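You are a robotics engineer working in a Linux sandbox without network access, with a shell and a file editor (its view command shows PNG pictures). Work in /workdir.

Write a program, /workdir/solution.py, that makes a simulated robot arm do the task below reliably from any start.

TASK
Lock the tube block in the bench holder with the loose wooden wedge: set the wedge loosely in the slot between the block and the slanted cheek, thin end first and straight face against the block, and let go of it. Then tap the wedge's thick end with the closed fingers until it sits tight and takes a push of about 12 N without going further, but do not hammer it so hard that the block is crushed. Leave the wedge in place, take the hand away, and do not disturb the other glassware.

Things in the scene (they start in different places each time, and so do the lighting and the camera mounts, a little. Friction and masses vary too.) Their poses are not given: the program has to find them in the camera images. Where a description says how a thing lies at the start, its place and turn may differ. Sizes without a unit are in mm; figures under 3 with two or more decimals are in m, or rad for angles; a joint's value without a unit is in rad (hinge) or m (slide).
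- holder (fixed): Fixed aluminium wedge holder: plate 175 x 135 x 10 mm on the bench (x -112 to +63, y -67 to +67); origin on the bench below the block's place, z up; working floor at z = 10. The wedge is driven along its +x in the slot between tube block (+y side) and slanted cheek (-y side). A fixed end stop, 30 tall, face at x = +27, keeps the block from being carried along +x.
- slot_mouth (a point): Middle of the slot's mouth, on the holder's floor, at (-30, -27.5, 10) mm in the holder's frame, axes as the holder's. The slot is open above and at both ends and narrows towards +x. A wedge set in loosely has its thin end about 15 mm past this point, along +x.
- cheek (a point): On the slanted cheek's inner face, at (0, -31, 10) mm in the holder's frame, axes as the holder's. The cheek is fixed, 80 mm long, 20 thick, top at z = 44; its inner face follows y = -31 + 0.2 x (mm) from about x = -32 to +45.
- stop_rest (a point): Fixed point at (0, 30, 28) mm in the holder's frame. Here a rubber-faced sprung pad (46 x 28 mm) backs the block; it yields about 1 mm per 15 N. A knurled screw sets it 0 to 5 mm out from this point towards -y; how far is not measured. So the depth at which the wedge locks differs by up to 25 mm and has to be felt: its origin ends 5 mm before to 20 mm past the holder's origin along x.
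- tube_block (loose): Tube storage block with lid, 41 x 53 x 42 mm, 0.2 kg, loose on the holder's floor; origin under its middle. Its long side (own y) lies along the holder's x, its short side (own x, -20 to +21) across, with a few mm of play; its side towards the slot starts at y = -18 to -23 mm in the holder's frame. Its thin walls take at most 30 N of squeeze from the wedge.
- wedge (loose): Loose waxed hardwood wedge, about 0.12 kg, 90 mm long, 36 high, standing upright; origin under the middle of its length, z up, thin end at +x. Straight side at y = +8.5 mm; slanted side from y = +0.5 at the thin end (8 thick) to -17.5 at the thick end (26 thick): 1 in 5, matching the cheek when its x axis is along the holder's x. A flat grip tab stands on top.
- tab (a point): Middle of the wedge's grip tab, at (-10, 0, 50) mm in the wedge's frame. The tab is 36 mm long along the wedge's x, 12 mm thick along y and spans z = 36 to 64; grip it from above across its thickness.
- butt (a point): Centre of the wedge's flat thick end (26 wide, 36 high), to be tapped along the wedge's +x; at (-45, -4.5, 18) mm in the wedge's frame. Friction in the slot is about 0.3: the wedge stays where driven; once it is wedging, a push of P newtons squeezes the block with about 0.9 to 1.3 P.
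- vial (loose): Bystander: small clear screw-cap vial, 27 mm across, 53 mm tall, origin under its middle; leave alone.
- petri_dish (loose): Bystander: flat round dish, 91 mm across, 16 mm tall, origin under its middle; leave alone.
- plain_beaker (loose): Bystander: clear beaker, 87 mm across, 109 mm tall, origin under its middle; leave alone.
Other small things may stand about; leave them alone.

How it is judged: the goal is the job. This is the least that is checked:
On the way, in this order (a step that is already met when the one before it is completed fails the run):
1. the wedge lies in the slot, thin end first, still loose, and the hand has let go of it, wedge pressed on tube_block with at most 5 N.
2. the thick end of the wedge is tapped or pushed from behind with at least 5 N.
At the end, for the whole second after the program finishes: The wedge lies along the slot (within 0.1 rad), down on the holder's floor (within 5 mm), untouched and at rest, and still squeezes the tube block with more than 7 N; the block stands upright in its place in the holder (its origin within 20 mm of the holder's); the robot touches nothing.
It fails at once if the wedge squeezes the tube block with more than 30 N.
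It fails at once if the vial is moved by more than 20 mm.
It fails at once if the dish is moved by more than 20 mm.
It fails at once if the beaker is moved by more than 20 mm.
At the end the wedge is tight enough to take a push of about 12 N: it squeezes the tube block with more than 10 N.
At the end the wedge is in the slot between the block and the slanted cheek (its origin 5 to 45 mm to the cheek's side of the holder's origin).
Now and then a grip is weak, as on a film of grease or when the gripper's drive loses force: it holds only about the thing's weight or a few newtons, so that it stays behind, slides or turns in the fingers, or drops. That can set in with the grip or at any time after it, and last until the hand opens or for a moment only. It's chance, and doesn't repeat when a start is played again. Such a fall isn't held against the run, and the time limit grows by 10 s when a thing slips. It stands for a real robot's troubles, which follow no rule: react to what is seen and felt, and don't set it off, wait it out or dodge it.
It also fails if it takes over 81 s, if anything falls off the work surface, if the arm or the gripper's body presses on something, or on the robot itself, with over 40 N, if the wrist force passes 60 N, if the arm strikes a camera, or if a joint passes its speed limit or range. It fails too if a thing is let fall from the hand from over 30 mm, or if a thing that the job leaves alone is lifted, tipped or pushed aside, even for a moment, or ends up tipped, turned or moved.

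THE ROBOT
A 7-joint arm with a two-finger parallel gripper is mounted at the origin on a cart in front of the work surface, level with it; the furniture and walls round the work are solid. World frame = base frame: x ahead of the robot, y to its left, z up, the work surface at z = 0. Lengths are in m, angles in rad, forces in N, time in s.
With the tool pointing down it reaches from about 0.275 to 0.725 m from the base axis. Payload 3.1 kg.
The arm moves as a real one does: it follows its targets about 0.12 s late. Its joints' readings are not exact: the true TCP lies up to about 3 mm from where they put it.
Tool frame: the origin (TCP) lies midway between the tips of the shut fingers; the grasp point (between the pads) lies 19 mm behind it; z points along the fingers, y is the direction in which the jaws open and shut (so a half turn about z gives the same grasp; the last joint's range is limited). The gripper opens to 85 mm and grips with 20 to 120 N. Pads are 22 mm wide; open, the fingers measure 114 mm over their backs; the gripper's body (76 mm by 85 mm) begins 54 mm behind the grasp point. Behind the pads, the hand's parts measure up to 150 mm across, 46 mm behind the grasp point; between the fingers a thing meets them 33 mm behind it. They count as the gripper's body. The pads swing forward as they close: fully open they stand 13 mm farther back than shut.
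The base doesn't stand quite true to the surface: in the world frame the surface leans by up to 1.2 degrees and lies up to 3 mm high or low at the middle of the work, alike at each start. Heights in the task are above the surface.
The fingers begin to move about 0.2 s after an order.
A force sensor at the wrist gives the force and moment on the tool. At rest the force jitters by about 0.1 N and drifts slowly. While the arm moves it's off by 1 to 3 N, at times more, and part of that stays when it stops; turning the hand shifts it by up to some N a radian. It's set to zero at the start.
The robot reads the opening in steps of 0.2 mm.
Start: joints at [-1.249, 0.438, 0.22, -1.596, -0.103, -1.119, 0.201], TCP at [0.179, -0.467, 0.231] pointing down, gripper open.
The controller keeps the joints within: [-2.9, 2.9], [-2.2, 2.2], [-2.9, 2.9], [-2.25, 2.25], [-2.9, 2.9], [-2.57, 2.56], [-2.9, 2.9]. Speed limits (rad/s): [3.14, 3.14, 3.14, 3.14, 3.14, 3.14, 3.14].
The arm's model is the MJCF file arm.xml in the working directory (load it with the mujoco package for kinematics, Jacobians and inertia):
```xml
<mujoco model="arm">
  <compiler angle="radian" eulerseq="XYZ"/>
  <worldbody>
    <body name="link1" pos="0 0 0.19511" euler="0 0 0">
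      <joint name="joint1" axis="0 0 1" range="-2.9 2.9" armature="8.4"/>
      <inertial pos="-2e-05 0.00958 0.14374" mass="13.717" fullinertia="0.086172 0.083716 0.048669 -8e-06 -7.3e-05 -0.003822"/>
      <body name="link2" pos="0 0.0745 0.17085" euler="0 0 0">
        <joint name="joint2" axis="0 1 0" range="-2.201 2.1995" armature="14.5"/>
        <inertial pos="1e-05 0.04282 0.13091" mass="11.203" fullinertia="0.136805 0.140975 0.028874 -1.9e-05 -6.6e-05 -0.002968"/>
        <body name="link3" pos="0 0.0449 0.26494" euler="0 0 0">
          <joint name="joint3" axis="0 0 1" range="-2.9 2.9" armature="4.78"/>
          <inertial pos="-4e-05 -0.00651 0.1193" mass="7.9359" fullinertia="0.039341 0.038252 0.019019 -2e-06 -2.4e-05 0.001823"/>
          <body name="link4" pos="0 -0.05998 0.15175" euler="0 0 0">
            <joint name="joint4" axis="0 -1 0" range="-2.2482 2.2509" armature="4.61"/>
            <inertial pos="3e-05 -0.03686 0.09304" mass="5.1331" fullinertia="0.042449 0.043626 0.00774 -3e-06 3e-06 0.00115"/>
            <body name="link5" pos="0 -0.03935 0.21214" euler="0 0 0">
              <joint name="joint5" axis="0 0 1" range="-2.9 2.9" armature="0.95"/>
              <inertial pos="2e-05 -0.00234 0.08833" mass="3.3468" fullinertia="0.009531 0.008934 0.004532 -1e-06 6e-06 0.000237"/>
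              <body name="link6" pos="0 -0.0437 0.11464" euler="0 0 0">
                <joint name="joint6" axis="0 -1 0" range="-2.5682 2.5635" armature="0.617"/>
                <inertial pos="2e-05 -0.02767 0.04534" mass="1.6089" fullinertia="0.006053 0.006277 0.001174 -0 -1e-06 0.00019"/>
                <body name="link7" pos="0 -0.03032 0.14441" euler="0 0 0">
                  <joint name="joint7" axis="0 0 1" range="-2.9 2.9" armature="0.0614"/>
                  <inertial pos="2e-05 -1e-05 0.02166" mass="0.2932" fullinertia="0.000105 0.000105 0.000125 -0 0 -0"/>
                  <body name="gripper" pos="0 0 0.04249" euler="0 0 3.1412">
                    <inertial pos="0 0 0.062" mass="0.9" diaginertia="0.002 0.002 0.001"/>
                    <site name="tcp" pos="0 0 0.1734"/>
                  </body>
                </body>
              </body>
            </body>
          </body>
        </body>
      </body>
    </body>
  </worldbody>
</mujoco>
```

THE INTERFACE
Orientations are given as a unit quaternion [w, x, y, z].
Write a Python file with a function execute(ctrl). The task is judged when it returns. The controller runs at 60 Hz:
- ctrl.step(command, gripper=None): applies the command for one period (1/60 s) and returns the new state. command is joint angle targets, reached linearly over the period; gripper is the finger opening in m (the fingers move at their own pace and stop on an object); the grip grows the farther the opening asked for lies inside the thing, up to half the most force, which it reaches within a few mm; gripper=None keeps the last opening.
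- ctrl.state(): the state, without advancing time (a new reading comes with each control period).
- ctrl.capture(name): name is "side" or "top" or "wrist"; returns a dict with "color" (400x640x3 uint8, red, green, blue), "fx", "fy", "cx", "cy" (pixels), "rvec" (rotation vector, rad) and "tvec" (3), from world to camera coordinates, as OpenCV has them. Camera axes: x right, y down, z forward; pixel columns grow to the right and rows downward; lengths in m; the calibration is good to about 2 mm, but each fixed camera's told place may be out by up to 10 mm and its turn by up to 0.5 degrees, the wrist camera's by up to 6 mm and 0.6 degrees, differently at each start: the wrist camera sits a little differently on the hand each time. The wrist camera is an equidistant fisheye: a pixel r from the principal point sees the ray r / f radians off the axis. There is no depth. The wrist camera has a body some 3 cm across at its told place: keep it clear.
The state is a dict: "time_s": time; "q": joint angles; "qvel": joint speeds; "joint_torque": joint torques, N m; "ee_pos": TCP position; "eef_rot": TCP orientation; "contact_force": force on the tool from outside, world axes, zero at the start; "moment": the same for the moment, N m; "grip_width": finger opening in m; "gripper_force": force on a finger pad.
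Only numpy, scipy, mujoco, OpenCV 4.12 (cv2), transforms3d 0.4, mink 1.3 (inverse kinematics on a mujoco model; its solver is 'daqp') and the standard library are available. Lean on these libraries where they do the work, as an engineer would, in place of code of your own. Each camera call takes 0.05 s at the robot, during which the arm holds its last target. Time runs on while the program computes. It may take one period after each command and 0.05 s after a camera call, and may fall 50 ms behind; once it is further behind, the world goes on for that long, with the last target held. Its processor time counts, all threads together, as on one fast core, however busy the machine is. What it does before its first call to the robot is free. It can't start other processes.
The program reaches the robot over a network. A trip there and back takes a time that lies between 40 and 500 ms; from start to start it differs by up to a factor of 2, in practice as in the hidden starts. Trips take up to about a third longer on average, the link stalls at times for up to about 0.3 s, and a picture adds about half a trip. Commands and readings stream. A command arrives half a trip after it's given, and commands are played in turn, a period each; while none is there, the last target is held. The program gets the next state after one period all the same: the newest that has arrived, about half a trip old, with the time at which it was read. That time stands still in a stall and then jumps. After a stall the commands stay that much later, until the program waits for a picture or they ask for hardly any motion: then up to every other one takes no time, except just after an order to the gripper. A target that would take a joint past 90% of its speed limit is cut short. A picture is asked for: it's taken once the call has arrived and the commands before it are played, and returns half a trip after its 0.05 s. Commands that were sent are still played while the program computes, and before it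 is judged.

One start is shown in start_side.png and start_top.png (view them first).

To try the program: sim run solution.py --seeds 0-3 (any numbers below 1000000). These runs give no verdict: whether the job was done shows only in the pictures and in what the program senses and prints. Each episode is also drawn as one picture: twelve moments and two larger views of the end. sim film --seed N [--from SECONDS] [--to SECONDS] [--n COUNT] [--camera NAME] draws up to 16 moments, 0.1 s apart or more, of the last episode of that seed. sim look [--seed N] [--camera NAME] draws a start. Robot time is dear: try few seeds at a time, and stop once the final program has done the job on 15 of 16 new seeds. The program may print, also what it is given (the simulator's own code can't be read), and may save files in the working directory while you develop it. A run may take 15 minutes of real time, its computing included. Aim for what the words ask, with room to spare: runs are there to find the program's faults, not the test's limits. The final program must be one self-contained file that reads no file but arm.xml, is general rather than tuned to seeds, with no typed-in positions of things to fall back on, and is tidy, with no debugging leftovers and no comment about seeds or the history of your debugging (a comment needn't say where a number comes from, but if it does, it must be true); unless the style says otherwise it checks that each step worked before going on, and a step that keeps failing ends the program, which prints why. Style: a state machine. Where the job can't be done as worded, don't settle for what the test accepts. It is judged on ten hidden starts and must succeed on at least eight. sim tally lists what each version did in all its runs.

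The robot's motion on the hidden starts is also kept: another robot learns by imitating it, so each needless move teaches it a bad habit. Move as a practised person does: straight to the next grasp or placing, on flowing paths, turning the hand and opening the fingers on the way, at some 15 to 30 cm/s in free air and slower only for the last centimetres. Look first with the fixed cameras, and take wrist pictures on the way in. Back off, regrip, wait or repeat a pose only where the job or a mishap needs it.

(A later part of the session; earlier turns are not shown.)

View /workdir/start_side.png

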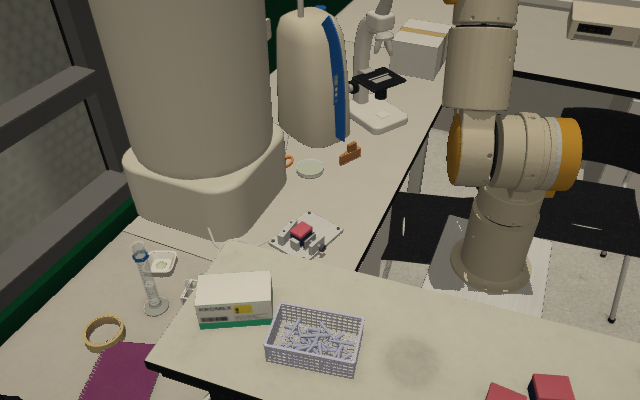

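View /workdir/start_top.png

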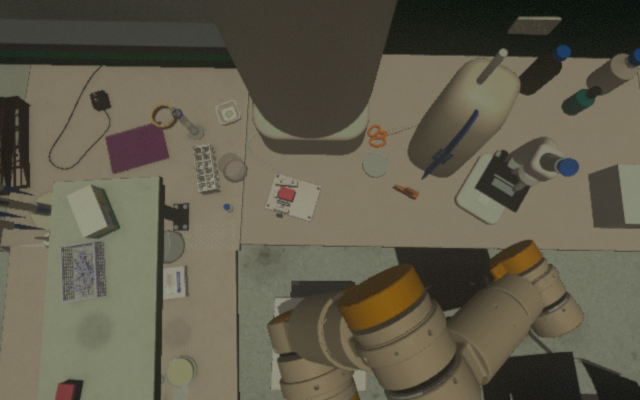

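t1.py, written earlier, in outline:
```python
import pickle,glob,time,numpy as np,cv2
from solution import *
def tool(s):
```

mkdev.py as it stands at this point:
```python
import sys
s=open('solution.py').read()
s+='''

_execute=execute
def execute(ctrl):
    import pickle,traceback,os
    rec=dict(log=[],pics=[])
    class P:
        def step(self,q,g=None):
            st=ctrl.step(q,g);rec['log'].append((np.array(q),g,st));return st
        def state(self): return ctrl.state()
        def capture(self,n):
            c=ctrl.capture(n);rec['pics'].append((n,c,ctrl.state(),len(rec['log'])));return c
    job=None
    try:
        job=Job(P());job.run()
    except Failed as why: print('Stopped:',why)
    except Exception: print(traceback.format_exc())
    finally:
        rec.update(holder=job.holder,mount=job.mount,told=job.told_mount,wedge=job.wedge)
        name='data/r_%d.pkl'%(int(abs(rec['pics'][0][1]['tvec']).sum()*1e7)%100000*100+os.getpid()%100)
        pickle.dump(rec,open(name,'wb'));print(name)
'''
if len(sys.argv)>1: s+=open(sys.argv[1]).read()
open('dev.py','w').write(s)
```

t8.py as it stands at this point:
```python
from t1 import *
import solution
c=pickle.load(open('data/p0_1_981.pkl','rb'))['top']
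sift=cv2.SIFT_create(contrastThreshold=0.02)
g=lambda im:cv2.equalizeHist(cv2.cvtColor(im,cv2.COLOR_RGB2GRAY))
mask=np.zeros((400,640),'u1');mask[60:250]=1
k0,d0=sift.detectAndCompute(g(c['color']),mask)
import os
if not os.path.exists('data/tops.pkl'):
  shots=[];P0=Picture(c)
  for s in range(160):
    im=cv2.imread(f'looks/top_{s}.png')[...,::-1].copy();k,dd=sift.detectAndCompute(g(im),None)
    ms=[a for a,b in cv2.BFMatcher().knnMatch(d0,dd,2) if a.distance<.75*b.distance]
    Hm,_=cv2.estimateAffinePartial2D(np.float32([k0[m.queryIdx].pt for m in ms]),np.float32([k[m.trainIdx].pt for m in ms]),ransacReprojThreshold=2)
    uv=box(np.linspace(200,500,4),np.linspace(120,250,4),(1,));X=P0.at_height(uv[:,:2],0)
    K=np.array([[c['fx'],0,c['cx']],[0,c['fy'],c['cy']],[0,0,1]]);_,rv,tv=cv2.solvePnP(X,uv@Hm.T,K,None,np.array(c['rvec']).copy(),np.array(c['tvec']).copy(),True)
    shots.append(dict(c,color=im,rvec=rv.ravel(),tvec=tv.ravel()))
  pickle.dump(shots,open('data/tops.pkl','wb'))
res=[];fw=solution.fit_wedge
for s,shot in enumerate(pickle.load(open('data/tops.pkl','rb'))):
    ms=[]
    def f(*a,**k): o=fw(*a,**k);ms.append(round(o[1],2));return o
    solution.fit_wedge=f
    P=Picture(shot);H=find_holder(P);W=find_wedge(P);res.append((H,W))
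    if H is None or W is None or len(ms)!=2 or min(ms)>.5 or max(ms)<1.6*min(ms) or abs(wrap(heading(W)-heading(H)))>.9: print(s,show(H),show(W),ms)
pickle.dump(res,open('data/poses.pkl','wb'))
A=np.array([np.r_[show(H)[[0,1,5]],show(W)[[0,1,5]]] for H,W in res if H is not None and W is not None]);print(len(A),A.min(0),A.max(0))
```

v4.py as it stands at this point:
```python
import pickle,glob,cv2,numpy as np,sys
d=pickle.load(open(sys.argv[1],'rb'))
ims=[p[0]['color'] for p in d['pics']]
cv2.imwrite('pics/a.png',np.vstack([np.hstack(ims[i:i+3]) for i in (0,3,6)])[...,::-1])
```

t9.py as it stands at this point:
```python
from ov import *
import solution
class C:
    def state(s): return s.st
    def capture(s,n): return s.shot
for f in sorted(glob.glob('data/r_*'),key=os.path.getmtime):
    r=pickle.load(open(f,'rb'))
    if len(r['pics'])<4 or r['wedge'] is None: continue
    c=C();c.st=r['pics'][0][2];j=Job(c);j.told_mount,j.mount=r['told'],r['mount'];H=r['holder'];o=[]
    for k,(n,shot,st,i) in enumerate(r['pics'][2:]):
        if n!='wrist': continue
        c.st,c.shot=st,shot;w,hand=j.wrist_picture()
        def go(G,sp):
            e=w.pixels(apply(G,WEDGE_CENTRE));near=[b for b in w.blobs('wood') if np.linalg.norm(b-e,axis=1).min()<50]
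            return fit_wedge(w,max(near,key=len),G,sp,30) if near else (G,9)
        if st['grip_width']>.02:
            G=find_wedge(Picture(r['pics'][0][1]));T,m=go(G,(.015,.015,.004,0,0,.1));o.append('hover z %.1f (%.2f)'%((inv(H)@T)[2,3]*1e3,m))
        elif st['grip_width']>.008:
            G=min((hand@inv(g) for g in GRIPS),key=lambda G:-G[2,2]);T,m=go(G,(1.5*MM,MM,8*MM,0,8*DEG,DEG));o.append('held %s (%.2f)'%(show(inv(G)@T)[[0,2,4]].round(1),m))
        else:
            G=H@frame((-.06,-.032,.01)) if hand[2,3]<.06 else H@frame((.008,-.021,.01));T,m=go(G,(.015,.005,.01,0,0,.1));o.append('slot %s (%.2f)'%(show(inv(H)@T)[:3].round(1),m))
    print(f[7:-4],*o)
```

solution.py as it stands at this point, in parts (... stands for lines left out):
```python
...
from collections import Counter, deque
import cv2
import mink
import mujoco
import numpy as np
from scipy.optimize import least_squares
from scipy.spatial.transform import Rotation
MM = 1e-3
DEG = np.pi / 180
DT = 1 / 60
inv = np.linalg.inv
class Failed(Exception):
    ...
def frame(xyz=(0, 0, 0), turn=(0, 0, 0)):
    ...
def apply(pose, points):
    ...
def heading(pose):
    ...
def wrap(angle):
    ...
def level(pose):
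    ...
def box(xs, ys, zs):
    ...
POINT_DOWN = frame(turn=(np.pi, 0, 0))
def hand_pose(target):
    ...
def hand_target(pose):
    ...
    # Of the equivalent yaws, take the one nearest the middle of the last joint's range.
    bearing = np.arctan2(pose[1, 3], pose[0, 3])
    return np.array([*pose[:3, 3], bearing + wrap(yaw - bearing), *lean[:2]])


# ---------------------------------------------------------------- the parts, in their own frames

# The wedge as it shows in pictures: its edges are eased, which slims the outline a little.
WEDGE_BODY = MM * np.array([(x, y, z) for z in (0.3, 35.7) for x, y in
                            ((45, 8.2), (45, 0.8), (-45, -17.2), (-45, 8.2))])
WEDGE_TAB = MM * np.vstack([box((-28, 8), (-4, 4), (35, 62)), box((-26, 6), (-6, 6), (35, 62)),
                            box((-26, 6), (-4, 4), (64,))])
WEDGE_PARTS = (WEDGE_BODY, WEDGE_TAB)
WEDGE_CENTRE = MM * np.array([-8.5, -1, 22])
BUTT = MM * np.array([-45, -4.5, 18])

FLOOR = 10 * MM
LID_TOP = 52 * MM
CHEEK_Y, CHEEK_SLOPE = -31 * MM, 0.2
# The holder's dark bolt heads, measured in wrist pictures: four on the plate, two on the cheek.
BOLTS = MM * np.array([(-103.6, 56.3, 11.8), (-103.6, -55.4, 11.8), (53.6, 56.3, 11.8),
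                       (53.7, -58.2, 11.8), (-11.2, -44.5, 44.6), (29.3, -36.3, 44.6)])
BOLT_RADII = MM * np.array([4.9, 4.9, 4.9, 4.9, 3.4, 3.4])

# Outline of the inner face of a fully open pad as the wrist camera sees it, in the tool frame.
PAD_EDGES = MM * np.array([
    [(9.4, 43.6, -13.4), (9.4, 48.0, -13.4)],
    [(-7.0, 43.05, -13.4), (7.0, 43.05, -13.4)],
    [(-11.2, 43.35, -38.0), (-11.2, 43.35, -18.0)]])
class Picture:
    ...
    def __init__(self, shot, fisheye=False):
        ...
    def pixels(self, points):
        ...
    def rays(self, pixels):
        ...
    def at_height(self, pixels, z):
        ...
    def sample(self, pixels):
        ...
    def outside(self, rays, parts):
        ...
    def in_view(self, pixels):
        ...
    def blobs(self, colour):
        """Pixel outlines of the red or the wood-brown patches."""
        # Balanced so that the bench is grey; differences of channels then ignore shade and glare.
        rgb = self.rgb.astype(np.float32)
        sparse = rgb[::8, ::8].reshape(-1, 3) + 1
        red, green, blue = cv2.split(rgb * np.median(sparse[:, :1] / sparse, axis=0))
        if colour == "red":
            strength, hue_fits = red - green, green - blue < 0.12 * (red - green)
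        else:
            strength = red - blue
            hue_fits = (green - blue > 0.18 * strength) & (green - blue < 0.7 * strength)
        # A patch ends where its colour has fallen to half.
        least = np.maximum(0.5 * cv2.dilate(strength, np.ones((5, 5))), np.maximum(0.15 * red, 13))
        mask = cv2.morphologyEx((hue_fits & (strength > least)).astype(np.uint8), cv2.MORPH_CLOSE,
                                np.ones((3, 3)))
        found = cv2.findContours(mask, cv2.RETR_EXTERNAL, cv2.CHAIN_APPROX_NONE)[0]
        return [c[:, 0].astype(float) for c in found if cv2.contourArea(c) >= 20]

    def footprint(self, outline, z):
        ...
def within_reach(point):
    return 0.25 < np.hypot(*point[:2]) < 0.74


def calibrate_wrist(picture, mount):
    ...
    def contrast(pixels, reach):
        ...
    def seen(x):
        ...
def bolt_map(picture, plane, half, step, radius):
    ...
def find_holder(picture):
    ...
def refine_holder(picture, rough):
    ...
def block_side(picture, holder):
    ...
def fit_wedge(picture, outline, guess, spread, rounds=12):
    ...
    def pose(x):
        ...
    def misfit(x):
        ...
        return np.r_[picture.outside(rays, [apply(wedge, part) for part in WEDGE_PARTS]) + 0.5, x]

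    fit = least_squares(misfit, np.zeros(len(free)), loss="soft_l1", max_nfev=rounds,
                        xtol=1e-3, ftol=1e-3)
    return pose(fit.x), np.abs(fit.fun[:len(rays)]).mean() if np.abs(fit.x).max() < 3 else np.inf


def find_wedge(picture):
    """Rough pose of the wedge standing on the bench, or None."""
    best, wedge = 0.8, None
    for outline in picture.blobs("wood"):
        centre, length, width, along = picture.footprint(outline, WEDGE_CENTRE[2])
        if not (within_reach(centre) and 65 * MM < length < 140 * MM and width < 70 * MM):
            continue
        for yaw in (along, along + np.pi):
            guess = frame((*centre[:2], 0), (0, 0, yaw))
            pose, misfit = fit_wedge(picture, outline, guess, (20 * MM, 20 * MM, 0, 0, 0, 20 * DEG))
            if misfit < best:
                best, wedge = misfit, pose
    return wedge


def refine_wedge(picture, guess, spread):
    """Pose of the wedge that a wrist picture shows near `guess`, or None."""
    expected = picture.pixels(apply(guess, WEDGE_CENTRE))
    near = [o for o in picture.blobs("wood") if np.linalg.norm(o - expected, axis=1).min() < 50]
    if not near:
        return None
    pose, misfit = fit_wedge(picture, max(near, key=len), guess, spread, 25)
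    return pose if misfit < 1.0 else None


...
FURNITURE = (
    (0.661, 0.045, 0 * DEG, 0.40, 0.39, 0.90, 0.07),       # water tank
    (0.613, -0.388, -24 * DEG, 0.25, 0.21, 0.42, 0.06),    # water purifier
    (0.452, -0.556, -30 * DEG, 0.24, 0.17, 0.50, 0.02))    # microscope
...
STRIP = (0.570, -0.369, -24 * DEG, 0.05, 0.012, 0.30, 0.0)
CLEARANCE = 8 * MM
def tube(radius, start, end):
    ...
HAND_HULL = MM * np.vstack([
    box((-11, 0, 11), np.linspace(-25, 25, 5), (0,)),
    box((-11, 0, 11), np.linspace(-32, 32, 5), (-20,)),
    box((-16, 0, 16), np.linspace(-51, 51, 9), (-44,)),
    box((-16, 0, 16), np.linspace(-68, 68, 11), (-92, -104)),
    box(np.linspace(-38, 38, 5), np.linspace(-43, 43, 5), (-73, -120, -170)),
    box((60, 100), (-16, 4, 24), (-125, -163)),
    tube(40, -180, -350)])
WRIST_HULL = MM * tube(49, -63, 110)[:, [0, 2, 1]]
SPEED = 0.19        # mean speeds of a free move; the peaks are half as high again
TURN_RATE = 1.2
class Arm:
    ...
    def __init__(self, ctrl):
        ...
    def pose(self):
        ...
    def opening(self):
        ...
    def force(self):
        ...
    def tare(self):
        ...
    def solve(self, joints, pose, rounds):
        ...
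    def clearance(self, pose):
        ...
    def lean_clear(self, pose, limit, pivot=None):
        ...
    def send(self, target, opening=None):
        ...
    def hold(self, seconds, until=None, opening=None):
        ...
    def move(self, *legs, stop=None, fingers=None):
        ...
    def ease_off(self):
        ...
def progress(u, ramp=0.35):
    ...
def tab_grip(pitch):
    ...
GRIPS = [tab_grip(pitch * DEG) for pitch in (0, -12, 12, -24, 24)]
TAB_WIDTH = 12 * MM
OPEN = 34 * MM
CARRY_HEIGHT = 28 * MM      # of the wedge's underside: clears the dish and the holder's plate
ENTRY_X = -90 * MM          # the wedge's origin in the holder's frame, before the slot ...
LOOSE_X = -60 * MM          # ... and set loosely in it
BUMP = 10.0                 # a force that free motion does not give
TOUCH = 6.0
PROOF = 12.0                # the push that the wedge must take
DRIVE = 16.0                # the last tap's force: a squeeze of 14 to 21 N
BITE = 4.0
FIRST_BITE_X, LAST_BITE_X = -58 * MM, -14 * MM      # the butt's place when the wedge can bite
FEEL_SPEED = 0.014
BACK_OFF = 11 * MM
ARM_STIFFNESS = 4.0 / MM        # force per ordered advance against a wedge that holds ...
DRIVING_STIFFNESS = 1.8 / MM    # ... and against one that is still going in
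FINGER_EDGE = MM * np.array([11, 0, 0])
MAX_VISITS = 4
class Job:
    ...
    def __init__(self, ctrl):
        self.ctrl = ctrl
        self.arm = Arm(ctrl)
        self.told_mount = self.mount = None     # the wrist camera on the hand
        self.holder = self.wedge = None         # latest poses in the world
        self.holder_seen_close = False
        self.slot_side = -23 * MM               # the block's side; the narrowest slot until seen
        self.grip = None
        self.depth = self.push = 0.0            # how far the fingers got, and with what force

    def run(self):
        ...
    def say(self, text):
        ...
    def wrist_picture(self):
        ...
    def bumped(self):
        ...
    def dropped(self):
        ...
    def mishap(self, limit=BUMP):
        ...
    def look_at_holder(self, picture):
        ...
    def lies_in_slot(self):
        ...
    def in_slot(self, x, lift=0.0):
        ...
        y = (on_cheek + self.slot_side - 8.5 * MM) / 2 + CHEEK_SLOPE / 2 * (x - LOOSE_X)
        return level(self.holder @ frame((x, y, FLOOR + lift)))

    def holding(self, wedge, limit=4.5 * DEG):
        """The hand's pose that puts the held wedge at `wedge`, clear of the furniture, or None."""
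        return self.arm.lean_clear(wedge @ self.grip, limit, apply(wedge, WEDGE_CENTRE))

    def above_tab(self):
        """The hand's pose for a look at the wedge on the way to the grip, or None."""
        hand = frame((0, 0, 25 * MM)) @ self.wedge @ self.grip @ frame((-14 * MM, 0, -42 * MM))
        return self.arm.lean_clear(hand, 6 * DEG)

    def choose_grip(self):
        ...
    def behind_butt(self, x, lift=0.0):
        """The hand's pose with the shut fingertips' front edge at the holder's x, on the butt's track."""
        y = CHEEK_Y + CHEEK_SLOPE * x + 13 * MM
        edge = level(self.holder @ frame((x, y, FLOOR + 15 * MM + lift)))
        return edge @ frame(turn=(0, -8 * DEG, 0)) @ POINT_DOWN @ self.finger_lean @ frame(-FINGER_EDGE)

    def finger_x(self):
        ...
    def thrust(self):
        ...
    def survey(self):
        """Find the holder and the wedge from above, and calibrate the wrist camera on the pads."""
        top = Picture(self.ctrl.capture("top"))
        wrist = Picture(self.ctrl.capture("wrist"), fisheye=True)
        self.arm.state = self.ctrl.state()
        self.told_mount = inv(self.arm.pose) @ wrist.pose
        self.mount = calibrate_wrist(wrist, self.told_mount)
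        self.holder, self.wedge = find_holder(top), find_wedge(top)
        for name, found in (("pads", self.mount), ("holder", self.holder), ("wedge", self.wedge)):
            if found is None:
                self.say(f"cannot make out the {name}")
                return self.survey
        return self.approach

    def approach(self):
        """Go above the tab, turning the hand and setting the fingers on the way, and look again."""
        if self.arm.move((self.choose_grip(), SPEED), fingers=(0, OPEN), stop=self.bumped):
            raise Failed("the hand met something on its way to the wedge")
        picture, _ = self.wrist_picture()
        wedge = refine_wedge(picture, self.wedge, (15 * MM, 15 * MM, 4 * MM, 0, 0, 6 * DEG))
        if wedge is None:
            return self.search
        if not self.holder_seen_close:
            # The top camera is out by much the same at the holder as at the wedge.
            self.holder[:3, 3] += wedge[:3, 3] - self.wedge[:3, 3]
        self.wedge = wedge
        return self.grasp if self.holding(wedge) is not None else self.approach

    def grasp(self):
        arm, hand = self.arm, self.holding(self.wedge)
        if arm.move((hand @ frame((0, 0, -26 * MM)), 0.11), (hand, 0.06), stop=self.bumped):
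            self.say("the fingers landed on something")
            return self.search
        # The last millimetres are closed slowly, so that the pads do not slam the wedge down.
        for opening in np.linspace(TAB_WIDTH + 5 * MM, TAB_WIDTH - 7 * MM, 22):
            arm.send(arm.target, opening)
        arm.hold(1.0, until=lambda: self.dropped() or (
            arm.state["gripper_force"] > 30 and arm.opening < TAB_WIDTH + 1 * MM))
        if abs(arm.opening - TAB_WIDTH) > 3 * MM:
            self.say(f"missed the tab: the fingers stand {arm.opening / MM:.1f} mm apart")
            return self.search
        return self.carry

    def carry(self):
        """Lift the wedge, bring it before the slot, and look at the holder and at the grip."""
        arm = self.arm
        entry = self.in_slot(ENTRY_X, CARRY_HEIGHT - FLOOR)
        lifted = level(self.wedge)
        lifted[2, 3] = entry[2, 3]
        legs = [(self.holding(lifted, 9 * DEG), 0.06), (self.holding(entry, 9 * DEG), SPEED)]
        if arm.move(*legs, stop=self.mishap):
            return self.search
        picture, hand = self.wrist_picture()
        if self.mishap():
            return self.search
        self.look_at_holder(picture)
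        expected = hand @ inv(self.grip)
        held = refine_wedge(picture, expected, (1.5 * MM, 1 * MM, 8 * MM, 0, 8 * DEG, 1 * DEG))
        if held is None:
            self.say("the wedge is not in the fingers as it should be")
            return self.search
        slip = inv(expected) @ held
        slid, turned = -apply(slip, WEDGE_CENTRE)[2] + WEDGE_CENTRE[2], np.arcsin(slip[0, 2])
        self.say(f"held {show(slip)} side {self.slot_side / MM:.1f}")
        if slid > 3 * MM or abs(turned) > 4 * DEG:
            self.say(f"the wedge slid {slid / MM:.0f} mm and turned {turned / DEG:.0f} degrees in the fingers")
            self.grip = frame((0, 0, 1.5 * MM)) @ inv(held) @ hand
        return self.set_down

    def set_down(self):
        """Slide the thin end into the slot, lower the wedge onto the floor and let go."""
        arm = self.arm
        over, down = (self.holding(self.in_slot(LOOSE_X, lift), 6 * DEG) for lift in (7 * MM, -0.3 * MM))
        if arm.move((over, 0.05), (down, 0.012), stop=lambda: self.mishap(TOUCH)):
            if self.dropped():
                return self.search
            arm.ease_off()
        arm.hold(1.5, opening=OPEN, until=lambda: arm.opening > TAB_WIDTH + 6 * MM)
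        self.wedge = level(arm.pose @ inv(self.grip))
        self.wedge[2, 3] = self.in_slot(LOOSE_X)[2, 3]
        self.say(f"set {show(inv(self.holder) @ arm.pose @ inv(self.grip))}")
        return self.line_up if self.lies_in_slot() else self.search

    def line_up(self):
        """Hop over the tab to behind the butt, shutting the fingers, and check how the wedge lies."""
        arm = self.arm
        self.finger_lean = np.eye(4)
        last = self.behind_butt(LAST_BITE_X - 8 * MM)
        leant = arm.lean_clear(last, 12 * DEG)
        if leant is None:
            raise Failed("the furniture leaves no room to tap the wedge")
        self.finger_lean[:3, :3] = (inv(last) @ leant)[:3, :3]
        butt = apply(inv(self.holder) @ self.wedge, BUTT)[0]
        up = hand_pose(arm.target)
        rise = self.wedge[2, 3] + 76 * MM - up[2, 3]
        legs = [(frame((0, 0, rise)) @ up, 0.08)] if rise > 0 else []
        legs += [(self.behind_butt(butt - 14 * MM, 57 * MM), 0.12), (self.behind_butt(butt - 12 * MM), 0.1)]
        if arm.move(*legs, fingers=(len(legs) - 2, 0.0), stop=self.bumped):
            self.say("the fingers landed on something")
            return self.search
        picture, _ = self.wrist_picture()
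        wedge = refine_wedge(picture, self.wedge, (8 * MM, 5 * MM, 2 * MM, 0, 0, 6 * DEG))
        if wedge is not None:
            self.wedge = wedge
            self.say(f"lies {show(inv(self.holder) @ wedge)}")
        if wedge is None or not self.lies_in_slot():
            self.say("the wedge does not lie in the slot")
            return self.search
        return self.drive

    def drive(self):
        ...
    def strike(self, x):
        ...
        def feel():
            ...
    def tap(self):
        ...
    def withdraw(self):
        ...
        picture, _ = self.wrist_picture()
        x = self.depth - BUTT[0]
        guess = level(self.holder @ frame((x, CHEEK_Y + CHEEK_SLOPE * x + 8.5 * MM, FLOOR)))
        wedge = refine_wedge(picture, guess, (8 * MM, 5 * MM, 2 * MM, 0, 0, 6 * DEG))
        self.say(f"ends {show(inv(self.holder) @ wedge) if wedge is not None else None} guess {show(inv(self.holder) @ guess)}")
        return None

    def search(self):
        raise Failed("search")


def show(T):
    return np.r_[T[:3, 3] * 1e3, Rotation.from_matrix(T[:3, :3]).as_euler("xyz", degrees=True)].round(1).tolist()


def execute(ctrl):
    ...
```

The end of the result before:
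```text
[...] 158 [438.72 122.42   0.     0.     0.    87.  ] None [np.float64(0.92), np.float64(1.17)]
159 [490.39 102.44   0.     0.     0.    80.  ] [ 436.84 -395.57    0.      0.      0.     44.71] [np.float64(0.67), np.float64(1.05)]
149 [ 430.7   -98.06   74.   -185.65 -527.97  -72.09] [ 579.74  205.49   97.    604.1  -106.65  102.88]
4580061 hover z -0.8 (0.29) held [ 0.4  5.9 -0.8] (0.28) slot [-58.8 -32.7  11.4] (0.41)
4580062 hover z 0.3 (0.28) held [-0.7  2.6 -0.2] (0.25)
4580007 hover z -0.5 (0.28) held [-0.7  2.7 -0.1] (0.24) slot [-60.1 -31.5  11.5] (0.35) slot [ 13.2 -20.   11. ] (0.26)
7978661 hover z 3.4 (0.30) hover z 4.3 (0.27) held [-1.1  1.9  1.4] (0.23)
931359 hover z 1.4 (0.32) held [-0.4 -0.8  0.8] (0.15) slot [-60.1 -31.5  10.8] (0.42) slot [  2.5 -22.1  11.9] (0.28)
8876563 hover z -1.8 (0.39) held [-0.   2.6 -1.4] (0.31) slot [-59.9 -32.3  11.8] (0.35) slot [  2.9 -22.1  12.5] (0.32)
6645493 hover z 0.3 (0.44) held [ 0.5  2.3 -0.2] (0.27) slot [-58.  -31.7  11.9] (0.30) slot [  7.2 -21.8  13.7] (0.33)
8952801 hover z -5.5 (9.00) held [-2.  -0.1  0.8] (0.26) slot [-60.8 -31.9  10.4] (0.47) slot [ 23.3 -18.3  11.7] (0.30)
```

```bash
cd /workdir; python - <<'E'
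s=open('solution.py').read()
a=s.index("        # A patch ends where");b=s.index("        found = cv2.findContours")
s=s[:a]+'''        # A patch ends where its saturation has fallen to under half.
        saturation = strength / (red + 30)
        least = np.maximum(0.4 * cv2.dilate(saturation, np.ones((5, 5))), 0.1)
        mask = (hue_fits & (saturation > least)).astype(np.uint8)
'''+s[b:]
s=s.replace("return 0.25 < np.hypot(*point[:2]) < 0.74","return point[0] > 0.2 and 0.25 < np.hypot(*point[:2]) < 0.74")
s=s.replace("differences of channels then ignore shade and glare.","glare then adds little to any colour.")
open('solution.py','w').write(s)
E
sed -i 's/ms.append(round(o\[1\],2))/ms.append(round(float(o[1]),2))/; s/min(ms)>.5 or max(ms)<1.6/min(ms)>.55 or max(ms)<1.45/' t8.py; python t8.py; python t9.py
```

```text
60 [504.69 101.37   0.     0.     0.    96.  ] [ 384.26 -270.58    0.      0.      0.     40.78] [0.29, 1.02]
71 [456.43  30.32   0.     0.     0.    88.  ] None [0.81, 1.05]
83 [477.35 -52.7    0.     0.     0.    81.  ] [ 533.52 -348.95    0.      0.      0.     77.05] [0.61, 1.05]
98 [512.08  88.81   0.     0.     0.    80.  ] [ 556.01 -329.15    0.      0.      0.     42.05] [0.64, 0.98]
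100 [512.66 -57.81   0.     0.     0.    75.  ] [ 474.53 -334.92    0.      0.      0.     57.72] [0.56, 1.05]
159 [ 429.39  -97.82   74.    357.97 -430.04   39.23] [ 579.4   205.28   97.    603.01 -105.68  102.9 ]
4580061 hover z 0.1 (0.30) held [ 0.7  5.8 -1.2] (0.27) slot [-58.8 -32.8  11.9] (0.46)
4580062 hover z 0.9 (0.29) held [-0.6  3.1  0.1] (0.27)
4580007 hover z 1.0 (0.28) held [-0.5  3.1 -0. ] (0.27) slot [-60.  -31.6  12.1] (0.44) slot [ 13.  -20.2  12.4] (0.33)
7978661 hover z 4.8 (0.30) hover z 5.9 (0.29) held [-0.8  2.7  1. ] (0.27)
931359 hover z 4.9 (0.33) held [ 1.1  0.4 -2.3] (0.15) slot [-60.  -31.6  11.4] (0.40) slot [  2.2 -22.3  13.1] (0.30)
8876563 hover z 0.9 (0.29) held [ 0.1  2.9 -1.5] (0.27) slot [-59.8 -32.4  13. ] (0.43) slot [  2.9 -22.2  14. ] (0.37)
6645493 hover z 0.9 (0.42) held [0.5 2.4 0. ] (0.27) slot [-57.8 -31.7  12.6] (0.42) slot [  7.4 -21.9  14.9] (0.36)
8952801 hover z 2.8 (0.36) held [-1.8  0.1  0.7] (0.28) slot [-60.7 -32.1  11.6] (0.43) slot [ 23.4 -18.3  12.8] (0.32)
```

```bash
cd /workdir; python - <<'E'
s=open('solution.py').read()
def rep(a,b):
    global s
    assert a in s,a
    s=s.replace(a,b)
rep('''# The wedge as it shows in pictures: its edges are eased, which slims the outline a little.
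WEDGE_BODY = MM * np.array([(x, y, z) for z in (0.3, 35.7) for x, y in
                            ((45, 8.2), (45, 0.8), (-45, -17.2), (-45, 8.2))])
''','''WEDGE_BODY = MM * np.array([(x, y, z) for z in (0, 36) for x, y in
                            ((45, 8.5), (45, 0.5), (-45, -17.5), (-45, 8.5))])
# The tab's edges are rounded.
''')
rep("best, wedge = 0.8, None","best, wedge = 1.0, None")
open('solution.py','w').write(s)
E
python t8.py; python t9.py; python - <<'E'
from t1 import *
S=pickle.load(open('data/tops.pkl','rb'));R_=pickle.load(open('data/poses.pkl','rb'));o=[]
for s in (71,83,98,100,20,23):
    P=Picture(S[s]);u,v=P.pixels(apply(R_[s][1],WEDGE_CENTRE)).astype(int);im=cv2.resize(P.rgb[v-25:v+25,u-30:u+30],None,fx=10,fy=10,interpolation=0)
    for c in P.blobs('wood'):
        for p in c: cv2.circle(im,tuple(((p-[u-30,v-25]+.5)*10).astype(int)),2,(255,255,0),-1)
    o.append(im)
cv2.imwrite('pics/a.png',np.vstack([np.hstack(o[:3]),np.hstack(o[3:])])[...,::-1])
E
```

View /workdir/pics/a.png

```text
32 [434.34 149.93   0.     0.     0.    81.  ] [ 502.26 -379.72    0.      0.      0.     75.66] [0.58, 1.0]
60 [504.69 101.37   0.     0.     0.    96.  ] [ 384.19 -270.69    0.      0.      0.     40.84] [0.33, 1.01]
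66 [550.31 171.5    0.     0.     0.    88.  ] [ 535.45 -296.32    0.      0.      0.     73.46] [0.58, 0.95]
71 [456.43  30.32   0.     0.     0.    88.  ] [ 440.93 -255.57    0.      0.      0.     65.37] [0.87, 1.05]
82 [472.52  33.87   0.     0.     0.    96.  ] [ 482.32 -390.95    0.      0.      0.     64.61] [0.59, 0.94]
83 [477.35 -52.7    0.     0.     0.    81.  ] [ 533.51 -349.04    0.      0.      0.     77.32] [0.66, 1.05]
98 [512.08  88.81   0.     0.     0.    80.  ] [ 555.67 -329.36    0.      0.      0.     42.77] [0.71, 0.98]
100 [512.66 -57.81   0.     0.     0.    75.  ] [ 474.51 -334.99    0.      0.      0.     57.89] [0.62, 1.06]
113 [485.89 -32.17   0.     0.     0.    88.  ] [ 475.35 -255.7     0.      0.      0.     79.27] [0.6, 0.94]
125 [518.79 118.95   0.     0.     0.    78.  ] [ 453.94 -217.29    0.      0.      0.     89.1 ] [0.58, 1.04]
144 [555.16  40.88   0.     0.     0.    75.  ] [ 544.31 -232.89    0.      0.      0.     72.58] [0.59, 1.04]
160 [ 429.39  -97.82   74.    358.02 -430.23   39.32] [ 579.4   205.28   97.    602.97 -105.79  103.26]
4580061 hover z -2.2 (0.31) held [-0.  5. -1.] (0.49) slot [-58.9 -32.7  10.9] (0.37)
4580062 hover z -1.1 (0.33) held [-1.2  2.3  0.2] (0.32)
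4580007 hover z -1.0 (0.33) held [-1.1  2.3  0.2] (0.33) slot [-60.2 -31.5  10.9] (0.36) slot [ 12.9 -20.   10.6] (0.22)
7978661 hover z 2.6 (0.26) hover z 3.6 (0.30) held [-2.8  0.3  4.3] (0.28)
931359 hover z 0.4 (0.26) held [-1.4 -2.1  2.7] (0.31) slot [-60.1 -31.5  10.5] (0.38) slot [  2.1 -22.1  11.2] (0.27)
8876563 hover z -1.4 (0.34) held [-0.7  2.2 -1. ] (0.47) slot [-60.  -32.3  11.7] (0.35) slot [  2.9 -22.2  10.7] (0.31)
6645493 hover z -0.6 (0.49) held [-1.9  2.   4.7] (0.32) slot [-58.  -31.6  11.2] (0.31) slot [  7.2 -21.8  11.6] (0.30)
8952801 hover z -1.1 (0.28) held [-2.5 -0.9  0.8] (0.45) slot [-60.9 -32.   10.5] (0.44) slot [ 23.3 -18.2  11.4] (0.27)
```

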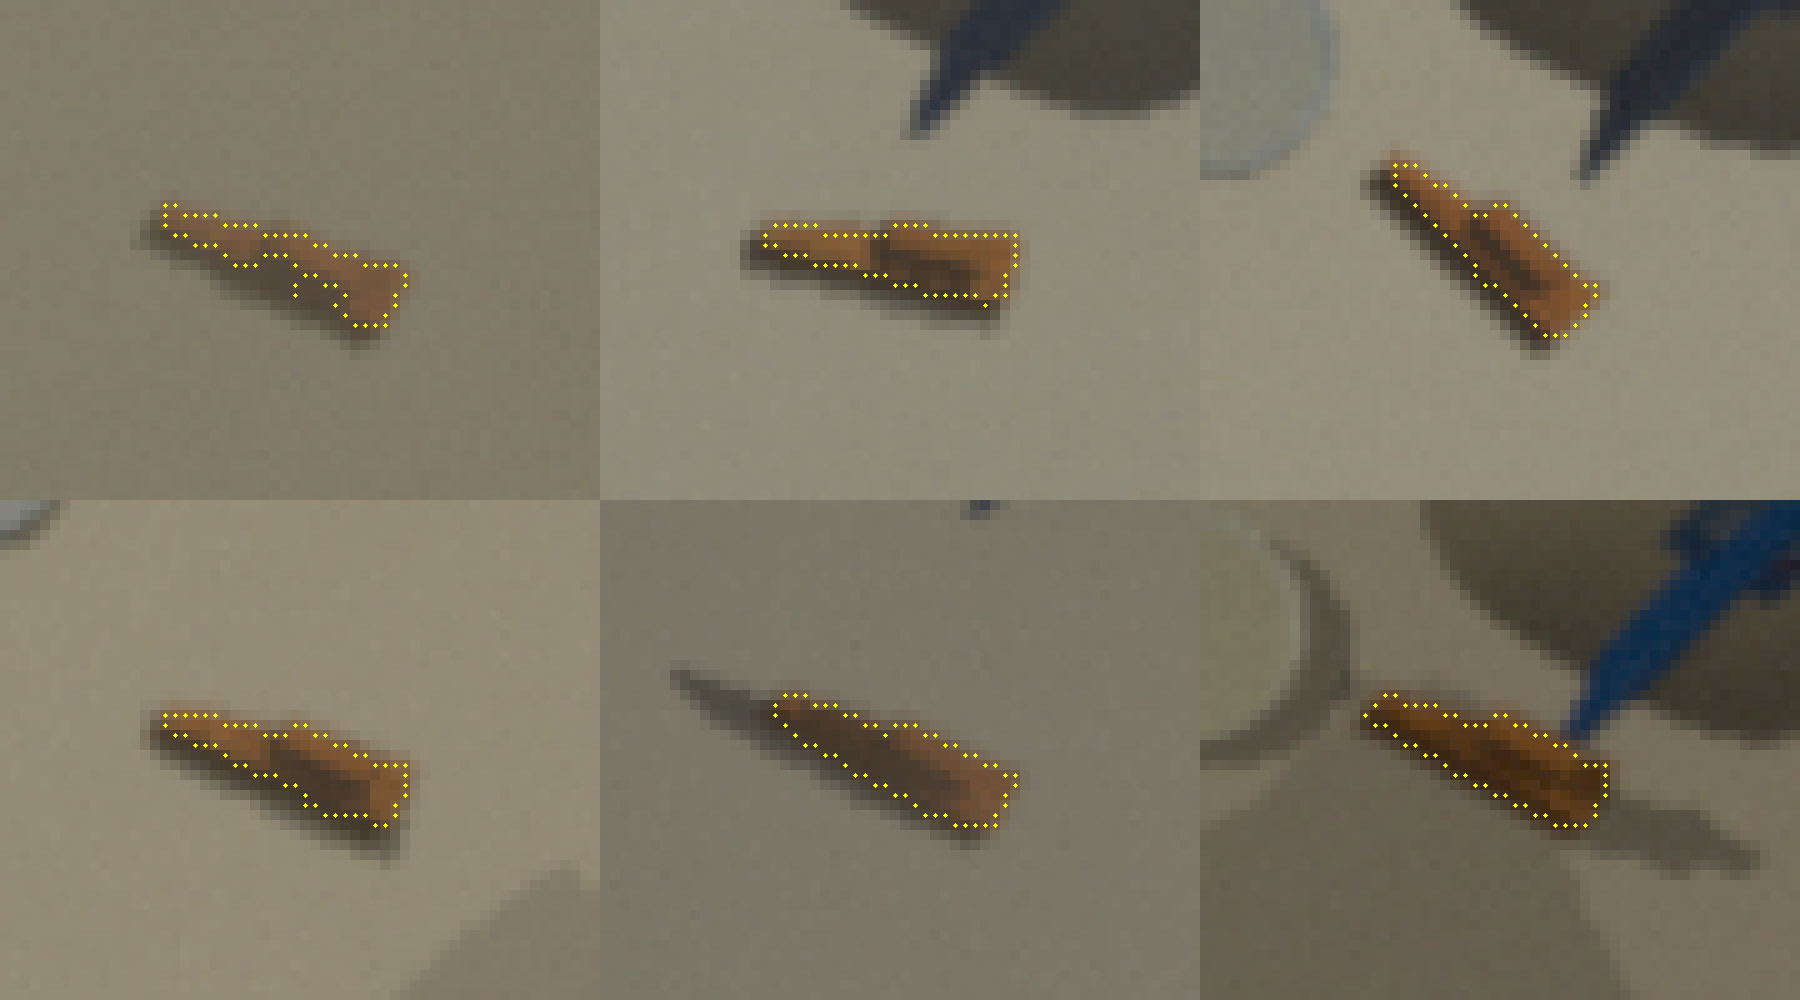

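```bash
cd /workdir; python - <<'E'
s=open('solution.py').read()
def rep(a,b):
    global s
    assert a in s,a
    s=s.replace(a,b)
rep('''WEDGE_BODY = MM * np.array([(x, y, z) for z in (0, 36) for x, y in
                            ((45, 8.5), (45, 0.5), (-45, -17.5), (-45, 8.5))])
# The tab's edges are rounded.
''','''# The wedge as it shows in pictures: its edges are eased, which slims the outline a little.
WEDGE_BODY = MM * np.array([(x, y, z) for z in (0.2, 35.8) for x, y in
                            ((45, 8.3), (45, 0.7), (-45, -17.3), (-45, 8.3))])
''')
a=s.index("def find_wedge(");b=s.index("def refine_wedge(")
s=s[:a]+'''def find_wedge(picture, stances, tolerance):
    """Pose of the wedge anywhere in a picture, or None.

    `stances(place)` lists the ways in which a wedge with that place and heading may lie.
    """
    best, wedge = tolerance, None
    for outline in picture.blobs("wood"):
        centre, length, width, along = picture.footprint(outline, WEDGE_CENTRE[2])
        if not (within_reach(centre) and 65 * MM < length < 150 * MM and width < 90 * MM):
            continue
        for yaw in (along, along + np.pi):
            for guess, spread in stances(frame((*centre[:2], 0), (0, 0, yaw))):
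                pose, misfit = fit_wedge(picture, outline, guess, spread)
                if misfit < best:
                    best, wedge = misfit, pose
    return wedge


'''+s[b:]
rep("self.holder, self.wedge = find_holder(top), find_wedge(top)",'''self.holder = find_holder(top)
        self.wedge = find_wedge(top, lambda place: [(place, (20 * MM, 20 * MM, 0, 0, 0, 20 * DEG))], 1.2)''')
a=s.index("    def approach(self):");b=s.index("    def grasp(self):")
s=s[:a]+'''    def approach(self):
        """Go above the tab, turning the hand and setting the fingers on the way, and look again."""
        above = self.choose_grip()
        self.go_over(above)
        picture, _ = self.wrist_picture()
        wedge = refine_wedge(picture, self.wedge, (15 * MM, 15 * MM, 4 * MM, 0, 0, 6 * DEG))
        if wedge is not None and not self.touched:
            # The top camera is out by much the same at the holder as at the wedge.
            self.holder[:3, 3] += wedge[:3, 3] - self.wedge[:3, 3]
        elif wedge is None:
            wedge = find_wedge(picture, self.stances, 0.8)
        elif self.touched:
            wedge = refine_wedge(picture, self.resting(wedge), (5 * MM, 5 * MM, 3 * MM, 0, 0, 3 * DEG))
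        if wedge is None:
            return self.search
        shift, self.wedge = inv(self.wedge) @ wedge, wedge
        self.say(f"wedge {show(wedge)} in holder {show(inv(self.holder) @ wedge)}")
        if wedge[2, 2] < np.cos(30 * DEG):
            raise Failed("the wedge has fallen on its side")
        if self.holder_seen_close and self.lies_in_slot():
            return self.line_up
        close = np.linalg.norm(shift[:3, 3]) < 45 * MM and abs(heading(shift)) < 25 * DEG
        if close and self.holding(wedge) is None:
            self.choose_grip()
        return self.grasp if close else self.approach

'''+s[b:]
rep('''    def above_tab(self):''','''    def resting(self, wedge):
        """How a wedge stands at that place: on the bench, on the holder's plate or across its edge."""
        flat = level(wedge)
        flat[2, 3] = self.holder[2, 3]
        xs = np.linspace(-45, 45, 46) * MM
        under = apply(inv(self.holder) @ flat, box(xs, (0,), (0,)))
        on_plate = xs[(np.abs(under[:, :2] - PLATE_CENTRE) < PLATE_HALF).all(1)]
        if len(on_plate) == 0:
            return flat
        if on_plate[0] < WEDGE_CENTRE[0] < on_plate[-1]:
            return flat @ frame((0, 0, FLOOR))
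        low, edge = (xs[0], on_plate[0]) if on_plate[0] > WEDGE_CENTRE[0] else (xs[-1], on_plate[-1])
        return flat @ frame((low, 0, 0), (0, -np.arctan(FLOOR / (edge - low)), 0)) @ frame((-low, 0, 0))

    def stances(self, place):
        """Guesses for a wedge that has been dropped: standing, or lying on either side."""
        standing = self.resting(place)
        lying = [standing @ frame((0, 28 * MM * side, 8.5 * MM), (side * np.pi / 2, 0, 0)) for side in (1, -1)]
        return ([(standing, (20 * MM, 20 * MM, 4 * MM, 0, 0, 20 * DEG))]
                + [(pose, (20 * MM, 20 * MM, 6 * MM, 5 * DEG, 8 * DEG, 20 * DEG)) for pose in lying])

    def go_over(self, pose):
        """Move to `pose` with the fingers set for the tab, first rising clear if the hand is low."""
        here = hand_pose(self.arm.target)
        rise = self.holder[2, 3] + 80 * MM - here[2, 3]
        legs = [(frame((0, 0, rise)) @ here, 0.1)] if rise > 5 * MM else []
        if self.arm.move(*legs, (pose, SPEED), fingers=(len(legs), OPEN),
                         stop=lambda: np.linalg.norm(self.arm.force) > 2 * BUMP):
            raise Failed("the hand met something on its way to the wedge")

    def above_tab(self):''')
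rep("LID_TOP = 52 * MM\n","LID_TOP = 52 * MM\nPLATE_CENTRE, PLATE_HALF = MM * np.array([-24.5, 0]), MM * np.array([87.5, 67.5])\n")
rep("        self.holder_seen_close = False\n","        self.holder_seen_close = False\n        self.touched = False                    # the wedge may no longer stand as it did at first\n")
rep('''        arm, hand = self.arm, self.holding(self.wedge)
''','''        arm, hand = self.arm, self.holding(self.wedge)
        self.touched = True
''')
a=s.index("    def grasp(self):")
s=s[:a]+s[a:].replace("return self.search","return self.recover")
rep('''    def search(self):
        raise Failed("search")
''','''    def recover(self):
        """After a slip or a knock: stop pressing, put the wedge down if it is still held, and go to look."""
        arm = self.arm
        if self.bumped():
            arm.ease_off()
        if not self.dropped() and arm.state["gripper_force"] > 1:
            held = arm.pose @ inv(self.grip)
            drop = held[2, 3] - self.resting(held)[2, 3] - 2 * MM
            arm.tare()
            if drop > 0:
                arm.move((frame((0, 0, -drop)) @ hand_pose(arm.target), 0.008), stop=lambda: self.mishap(TOUCH))
            arm.hold(1.5, opening=OPEN, until=lambda: arm.opening > OPEN - 4 * MM)
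        self.wedge = self.resting(self.wedge)
        return self.approach

    def search(self):
        """The wedge is not where it should be: look for it from higher up."""
        high = frame((0, 0, 0.19)) @ level(self.wedge) @ POINT_DOWN @ frame((-50 * MM, 0, 0))
        self.go_over(self.arm.lean_clear(high, 12 * DEG))
        wedge = find_wedge(self.wrist_picture()[0], self.stances, 1.0)
        if wedge is None:
            raise Failed("cannot find the wedge again")
        self.wedge = wedge
        return self.approach
''')
rep('''        if slid > 3 * MM or abs(turned) > 4 * DEG:
            self.say(f"the wedge slid {slid / MM:.0f} mm and turned {turned / DEG:.0f} degrees in the fingers")
            self.grip = frame((0, 0, 1.5 * MM)) @ inv(held) @ hand
''','''        if slid > 4 * MM or abs(turned) > 6 * DEG:
            self.say(f"the wedge slid {slid / MM:.0f} mm and turned {turned / DEG:.0f} degrees in the fingers")
        if abs(turned) > 6 * DEG:
            self.grip = frame((0, 0, 3 * MM)) @ inv(held) @ hand
        else:
            self.grip = frame((0, 0, max(slid + 2 * MM, -1 * MM))) @ self.grip
''')
rep("for lift in (7 * MM, -0.3 * MM))","for lift in (5 * MM, 0))")
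rep("(down, 0.012)","(down, 0.008)")
rep("FLOOR + 15 * MM + lift","FLOOR + 19 * MM + lift")
rep("57 * MM), 0.12)","53 * MM), 0.12)")
open('solution.py','w').write(s)
E
sed -i 's/W=find_wedge(P)/W=find_wedge(P,lambda p:[(p,(.02,.02,0,0,0,.35))],1.2)/' t8.py; sed -i "s/find_wedge(Picture(r\['pics'\]\[0\]\[1\]))/find_wedge(Picture(r['pics'][0][1]),lambda p:[(p,(.02,.02,0,0,0,.35))],1.2)/" t9.py; python t9.py
cat > inject.py <<'E'

_carry=Job.carry
def carry(self):
    if not getattr(self,'inj',0):
        self.inj=1;P=self.arm.ctrl;step=P.step;n=[0];when=int(np.random.default_rng().integers(WHEN))
        dist=np.linalg.norm((self.in_slot(ENTRY_X)-self.wedge)[:3,3]);when=int(np.random.default_rng().uniform(.1,1)*60*(dist/SPEED+.2))
        print('inject at step',when,'dist',round(dist,3))
        def s2(q,g=None):
            n[0]+=1
            if n[0]==when: g=.0135
            if n[0]==when+9: g=.005
            return step(q,g)
        P.step=s2
    return _carry(self)
Job.carry=carry;WHEN=2
Job.drive=lambda self:None
E
python mkdev.py inject.py; sim run dev.py --seeds 1,2,6,8,9,11
```

```text
4580061 hover z -0.7 (0.28) held [ 0.5  5.4 -1.4] (0.31) slot [-58.8 -32.8  11.6] (0.40)
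4580062 hover z 0.3 (0.28) held [-0.8  2.9  0.3] (0.24)
4580007 hover z 0.4 (0.27) held [-0.7  2.9  0.2] (0.25) slot [-60.1 -31.6  11.7] (0.38) slot [ 12.9 -20.1  11.7] (0.27)
7978661 hover z 3.9 (0.27) hover z 5.1 (0.27) held [-1.5  1.8  2.1] (0.27)
931359 hover z 2.9 (0.31) held [-0.5 -0.9  1.1] (0.14) slot [-60.  -31.5  11.1] (0.36) slot [  2.2 -22.2  12.5] (0.26)
8876563 hover z 0.2 (0.29) held [-0.1  2.6 -1.4] (0.31) slot [-59.8 -32.3  12.6] (0.37) slot [  2.9 -22.2  12.7] (0.35)
6645493 hover z 0.5 (0.44) held [-0.4  2.1  1.5] (0.26) slot [-57.9 -31.7  12. ] (0.36) slot [  7.3 -21.8  13.8] (0.35)
8952801 hover z 1.1 (0.34) held [-2.  -0.2  0.7] (0.30) slot [-60.7 -32.1  11.3] (0.41) slot [ 23.3 -18.3  12.4] (0.29)
seed 1: ran (17.9 s, 0.21 s of it while the program computed)
  peaks (forces smoothed over 0.04 s; joint_speed as a share of its limit): {'wrist_N': 20.54, 'joint_speed': 0.47}
  printed:
      0.0 s  survey
      0.3 s  approach
      2.6 s  wedge [489.0, -371.4, 0.6, 0.0, 0.0, 74.0] in holder [-516.1, 59.3, 0.0, 0.0, 0.0, -22.0]
      2.6 s  grasp
      3.7 s  carry
    inject at step 136 dist 0.437
      6.5 s  the wedge has slipped out of the fingers
      6.5 s  recover
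      6.5 s  approach
      7.2 s  wedge [534.8, 50.4, 14.1, 0.0, 0.0, 95.1] in holder [-101.3, -30.3, 13.6, 0.0, 0.0, -0.9]
      7.2 s  grasp
      8.4 s  carry
      9.1 s  the wedge is not in the fingers as it should be
      9.1 s  recover
     11.2 s  approach
     11.9 s  wedge [540.2, 58.9, 4.3, 0.0, 0.0, 95.3] in holder [-95.5, -35.5, 9.1, -0.4, -0.4, -0.3]
     11.9 s  grasp
     13.1 s  carry
     13.8 s  held [0.2, 0.2, 2.9, -0.0, 0.5, -0.2] side -21.3
     13.8 s  set_down
     15.2 s  set [-59.5, -32.5, 10.2, -0.6, -0.5, 0.0]
     15.2 s  line_up
     16.5 s  lies [-58.6, -32.3, 11.0, -0.5, -0.5, -0.1]
     16.5 s  <lambda>
    data/r_7146647.pkl
seed 2: ran (11.61 s, 0.07 s of it while the program computed)
  peaks (forces smoothed over 0.04 s; joint_speed as a share of its limit): {'wrist_N': 4.85, 'joint_speed': 0.46}
  printed:
      0.0 s  survey
      0.2 s  approach
      2.4 s  wedge [448.0, -208.5, -2.5, 0.0, 0.0, 49.8] in holder [-316.2, -24.9, 0.0, 0.0, 0.0, -26.2]
      2.4 s  grasp
      3.6 s  carry
    inject at step 55 dist 0.227
      5.0 s  the wedge has slipped out of the fingers
      5.0 s  recover
      5.0 s  approach
      5.7 s  wedge [501.7, -44.3, 3.9, 0.0, -7.3, 67.9] in holder [-143.8, -37.3, 6.4, 0.0, -7.3, -8.1]
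      5.7 s  grasp
      6.9 s  carry
      7.6 s  held [1.0, 0.3, -0.6, 0.0, -0.7, -0.0] side -20.4
      7.6 s  set_down
      9.0 s  set [-59.4, -33.2, 10.7, -0.3, -0.8, -0.0]
      9.0 s  line_up
     10.3 s  lies [-57.7, -32.3, 10.9, -0.2, -0.8, 0.2]
     10.3 s  <lambda>
    data/r_791546.pkl
seed 6: ran (14.49 s, 0.17 s of it while the program computed)
  peaks (forces smoothed over 0.04 s; joint_speed as a share of its limit): {'wrist_N': 48.9, 'joint_speed': 0.46}
  printed:
      0.0 s  survey
      0.2 s  approach
      2.8 s  wedge [476.2, -288.5, -2.3, 0.0, 0.0, 94.1] in holder [-398.8, -82.1, 0.0, 0.0, 0.0, 11.1]
      2.8 s  grasp
      4.0 s  carry
    inject at step 103 dist 0.312
      6.1 s  held [0.5, 0.5, -4.7, 0.0, -1.6, -0.0] side -20.2
      6.1 s  the wedge slid 5 mm and turned -2 degrees in the fingers
      6.1 s  set_down
      6.9 s  set [-79.0, -33.8, 22.3, -0.6, -0.6, 0.4]
      6.9 s  search
      7.9 s  approach
      8.6 s  wedge [472.0, 33.2, 5.3, 0.0, 0.0, 82.8] in holder [-79.0, -35.2, 9.2, -0.3, -0.7, 0.1]
      8.6 s  grasp
      9.8 s  carry
     10.5 s  held [-0.4, 0.3, 2.3, -0.0, -0.4, 0.0] side -20.5
     10.5 s  set_down
     11.9 s  set [-59.9, -31.9, 10.1, -0.4, -0.7, 0.0]
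     11.9 s  line_up
     13.2 s  lies [-59.7, -31.1, 11.0, -0.4, -0.6, 0.1]
     13.2 s  <lambda>
    data/r_4973350.pkl
seed 8: ran (15.59 s, 0.05 s of it while the program computed)
  peaks (forces smoothed over 0.04 s; joint_speed as a share of its limit): {'wrist_N': 20.53, 'joint_speed': 0.55}
  printed:
      0.0 s  survey
      0.3 s  approach
      2.6 s  wedge [414.2, -298.2, -0.8, 0.0, 0.0, 56.4] in holder [-411.7, 46.8, 0.0, 0.0, 0.0, -35.6]
      2.6 s  grasp
      3.9 s  carry
    inject at step 87 dist 0.332
      5.8 s  the wedge has slipped out of the fingers
      5.8 s  recover
      5.8 s  approach
      6.6 s  wedge [480.8, -11.3, 2.8, 0.0, -9.5, 91.7] in holder [-127.3, -29.8, 3.7, -0.0, -9.5, -0.3]
      6.6 s  grasp
      7.8 s  carry
      8.1 s  recover
      8.6 s  approach
      9.3 s  wedge [482.1, -9.5, 3.8, -0.0, -9.5, 91.7] in holder [-125.5, -31.2, 4.7, 0.0, -9.5, -0.3]
      9.3 s  grasp
     10.6 s  carry
     10.9 s  recover
     11.4 s  approach
     12.2 s  wedge [482.1, -12.2, 2.9, 0.0, -9.2, 91.8] in holder [-128.3, -31.0, 3.8, 0.0, -9.2, -0.2]
     12.2 s  grasp
     13.4 s  carry
     13.7 s  recover
    Stopped: step 'approach' keeps failing
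    data/r_1561249.pkl
seed 9: ran (12.72 s, 0.1 s of it while the program computed)
  peaks (forces smoothed over 0.04 s; joint_speed as a share of its limit): {'wrist_N': 5.97, 'joint_speed': 0.32}
  printed:
      0.0 s  survey
      0.3 s  approach
      2.6 s  wedge [482.6, -263.3, -1.5, 0.0, 0.0, 44.7] in holder [-353.7, -0.8, 0.0, 0.0, 0.0, -46.3]
      2.6 s  grasp
      3.8 s  carry
    inject at step 32 dist 0.266
      4.8 s  the wedge has slipped out of the fingers
      4.9 s  recover
      4.9 s  approach
      5.8 s  wedge [483.7, -226.0, -1.9, 0.0, 0.0, 51.2] in holder [-316.5, -2.5, -0.4, 0.0, 0.0, -39.8]
      5.8 s  grasp
      7.0 s  carry
      8.7 s  held [0.9, 0.5, 1.1, -0.0, -0.7, 0.2] side -19.6
      8.7 s  set_down
     10.1 s  set [-59.7, -31.5, 10.1, -0.3, -0.2, 0.0]
     10.1 s  line_up
     11.4 s  lies [-58.2, -30.0, 11.0, -0.3, -0.2, 0.5]
     11.4 s  <lambda>
    data/r_2172880.pkl
seed 11: ran (12.87 s, 0.06 s of it while the program computed)
  peaks (forces smoothed over 0.04 s; joint_speed as a share of its limit): {'wrist_N': 4.11, 'joint_speed': 0.46}
  printed:
      0.0 s  survey
      0.3 s  approach
      2.6 s  wedge [487.9, -340.8, 1.6, 0.0, 0.0, 72.6] in holder [-358.9, -129.7, 0.0, 0.0, 0.0, -2.4]
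      2.6 s  grasp
      3.8 s  carry
    inject at step 18 dist 0.285
      4.5 s  the wedge has slipped out of the fingers
      4.7 s  recover
      4.7 s  approach
      5.6 s  wedge [484.7, -347.0, -0.4, 0.0, 0.0, 72.6] in holder [-365.8, -128.3, -2.0, 0.0, 0.0, -2.4]
      5.6 s  grasp
      6.8 s  carry
      8.8 s  held [2.8, 0.1, 0.3, 0.0, -1.1, -0.3] side -19.8
      8.8 s  set_down
     10.2 s  set [-59.7, -31.5, 10.1, -0.4, -0.8, 0.0]
     10.2 s  line_up
     11.5 s  lies [-56.4, -31.0, 10.5, -0.4, -0.8, -0.1]
     11.5 s  <lambda>
    data/r_6059783.pkl
seed 1 drawn, picture: /workdir/pics/film_27_1.png
seed 2 drawn, picture: /workdir/pics/film_27_2.png
seed 6 drawn, picture: /workdir/pics/film_27_6.png
seed 8 drawn, picture: /workdir/pics/film_27_8.png
seed 9 drawn, picture: /workdir/pics/film_27_9.png
seed 11 drawn, picture: /workdir/pics/film_27_11.png
6 run
```

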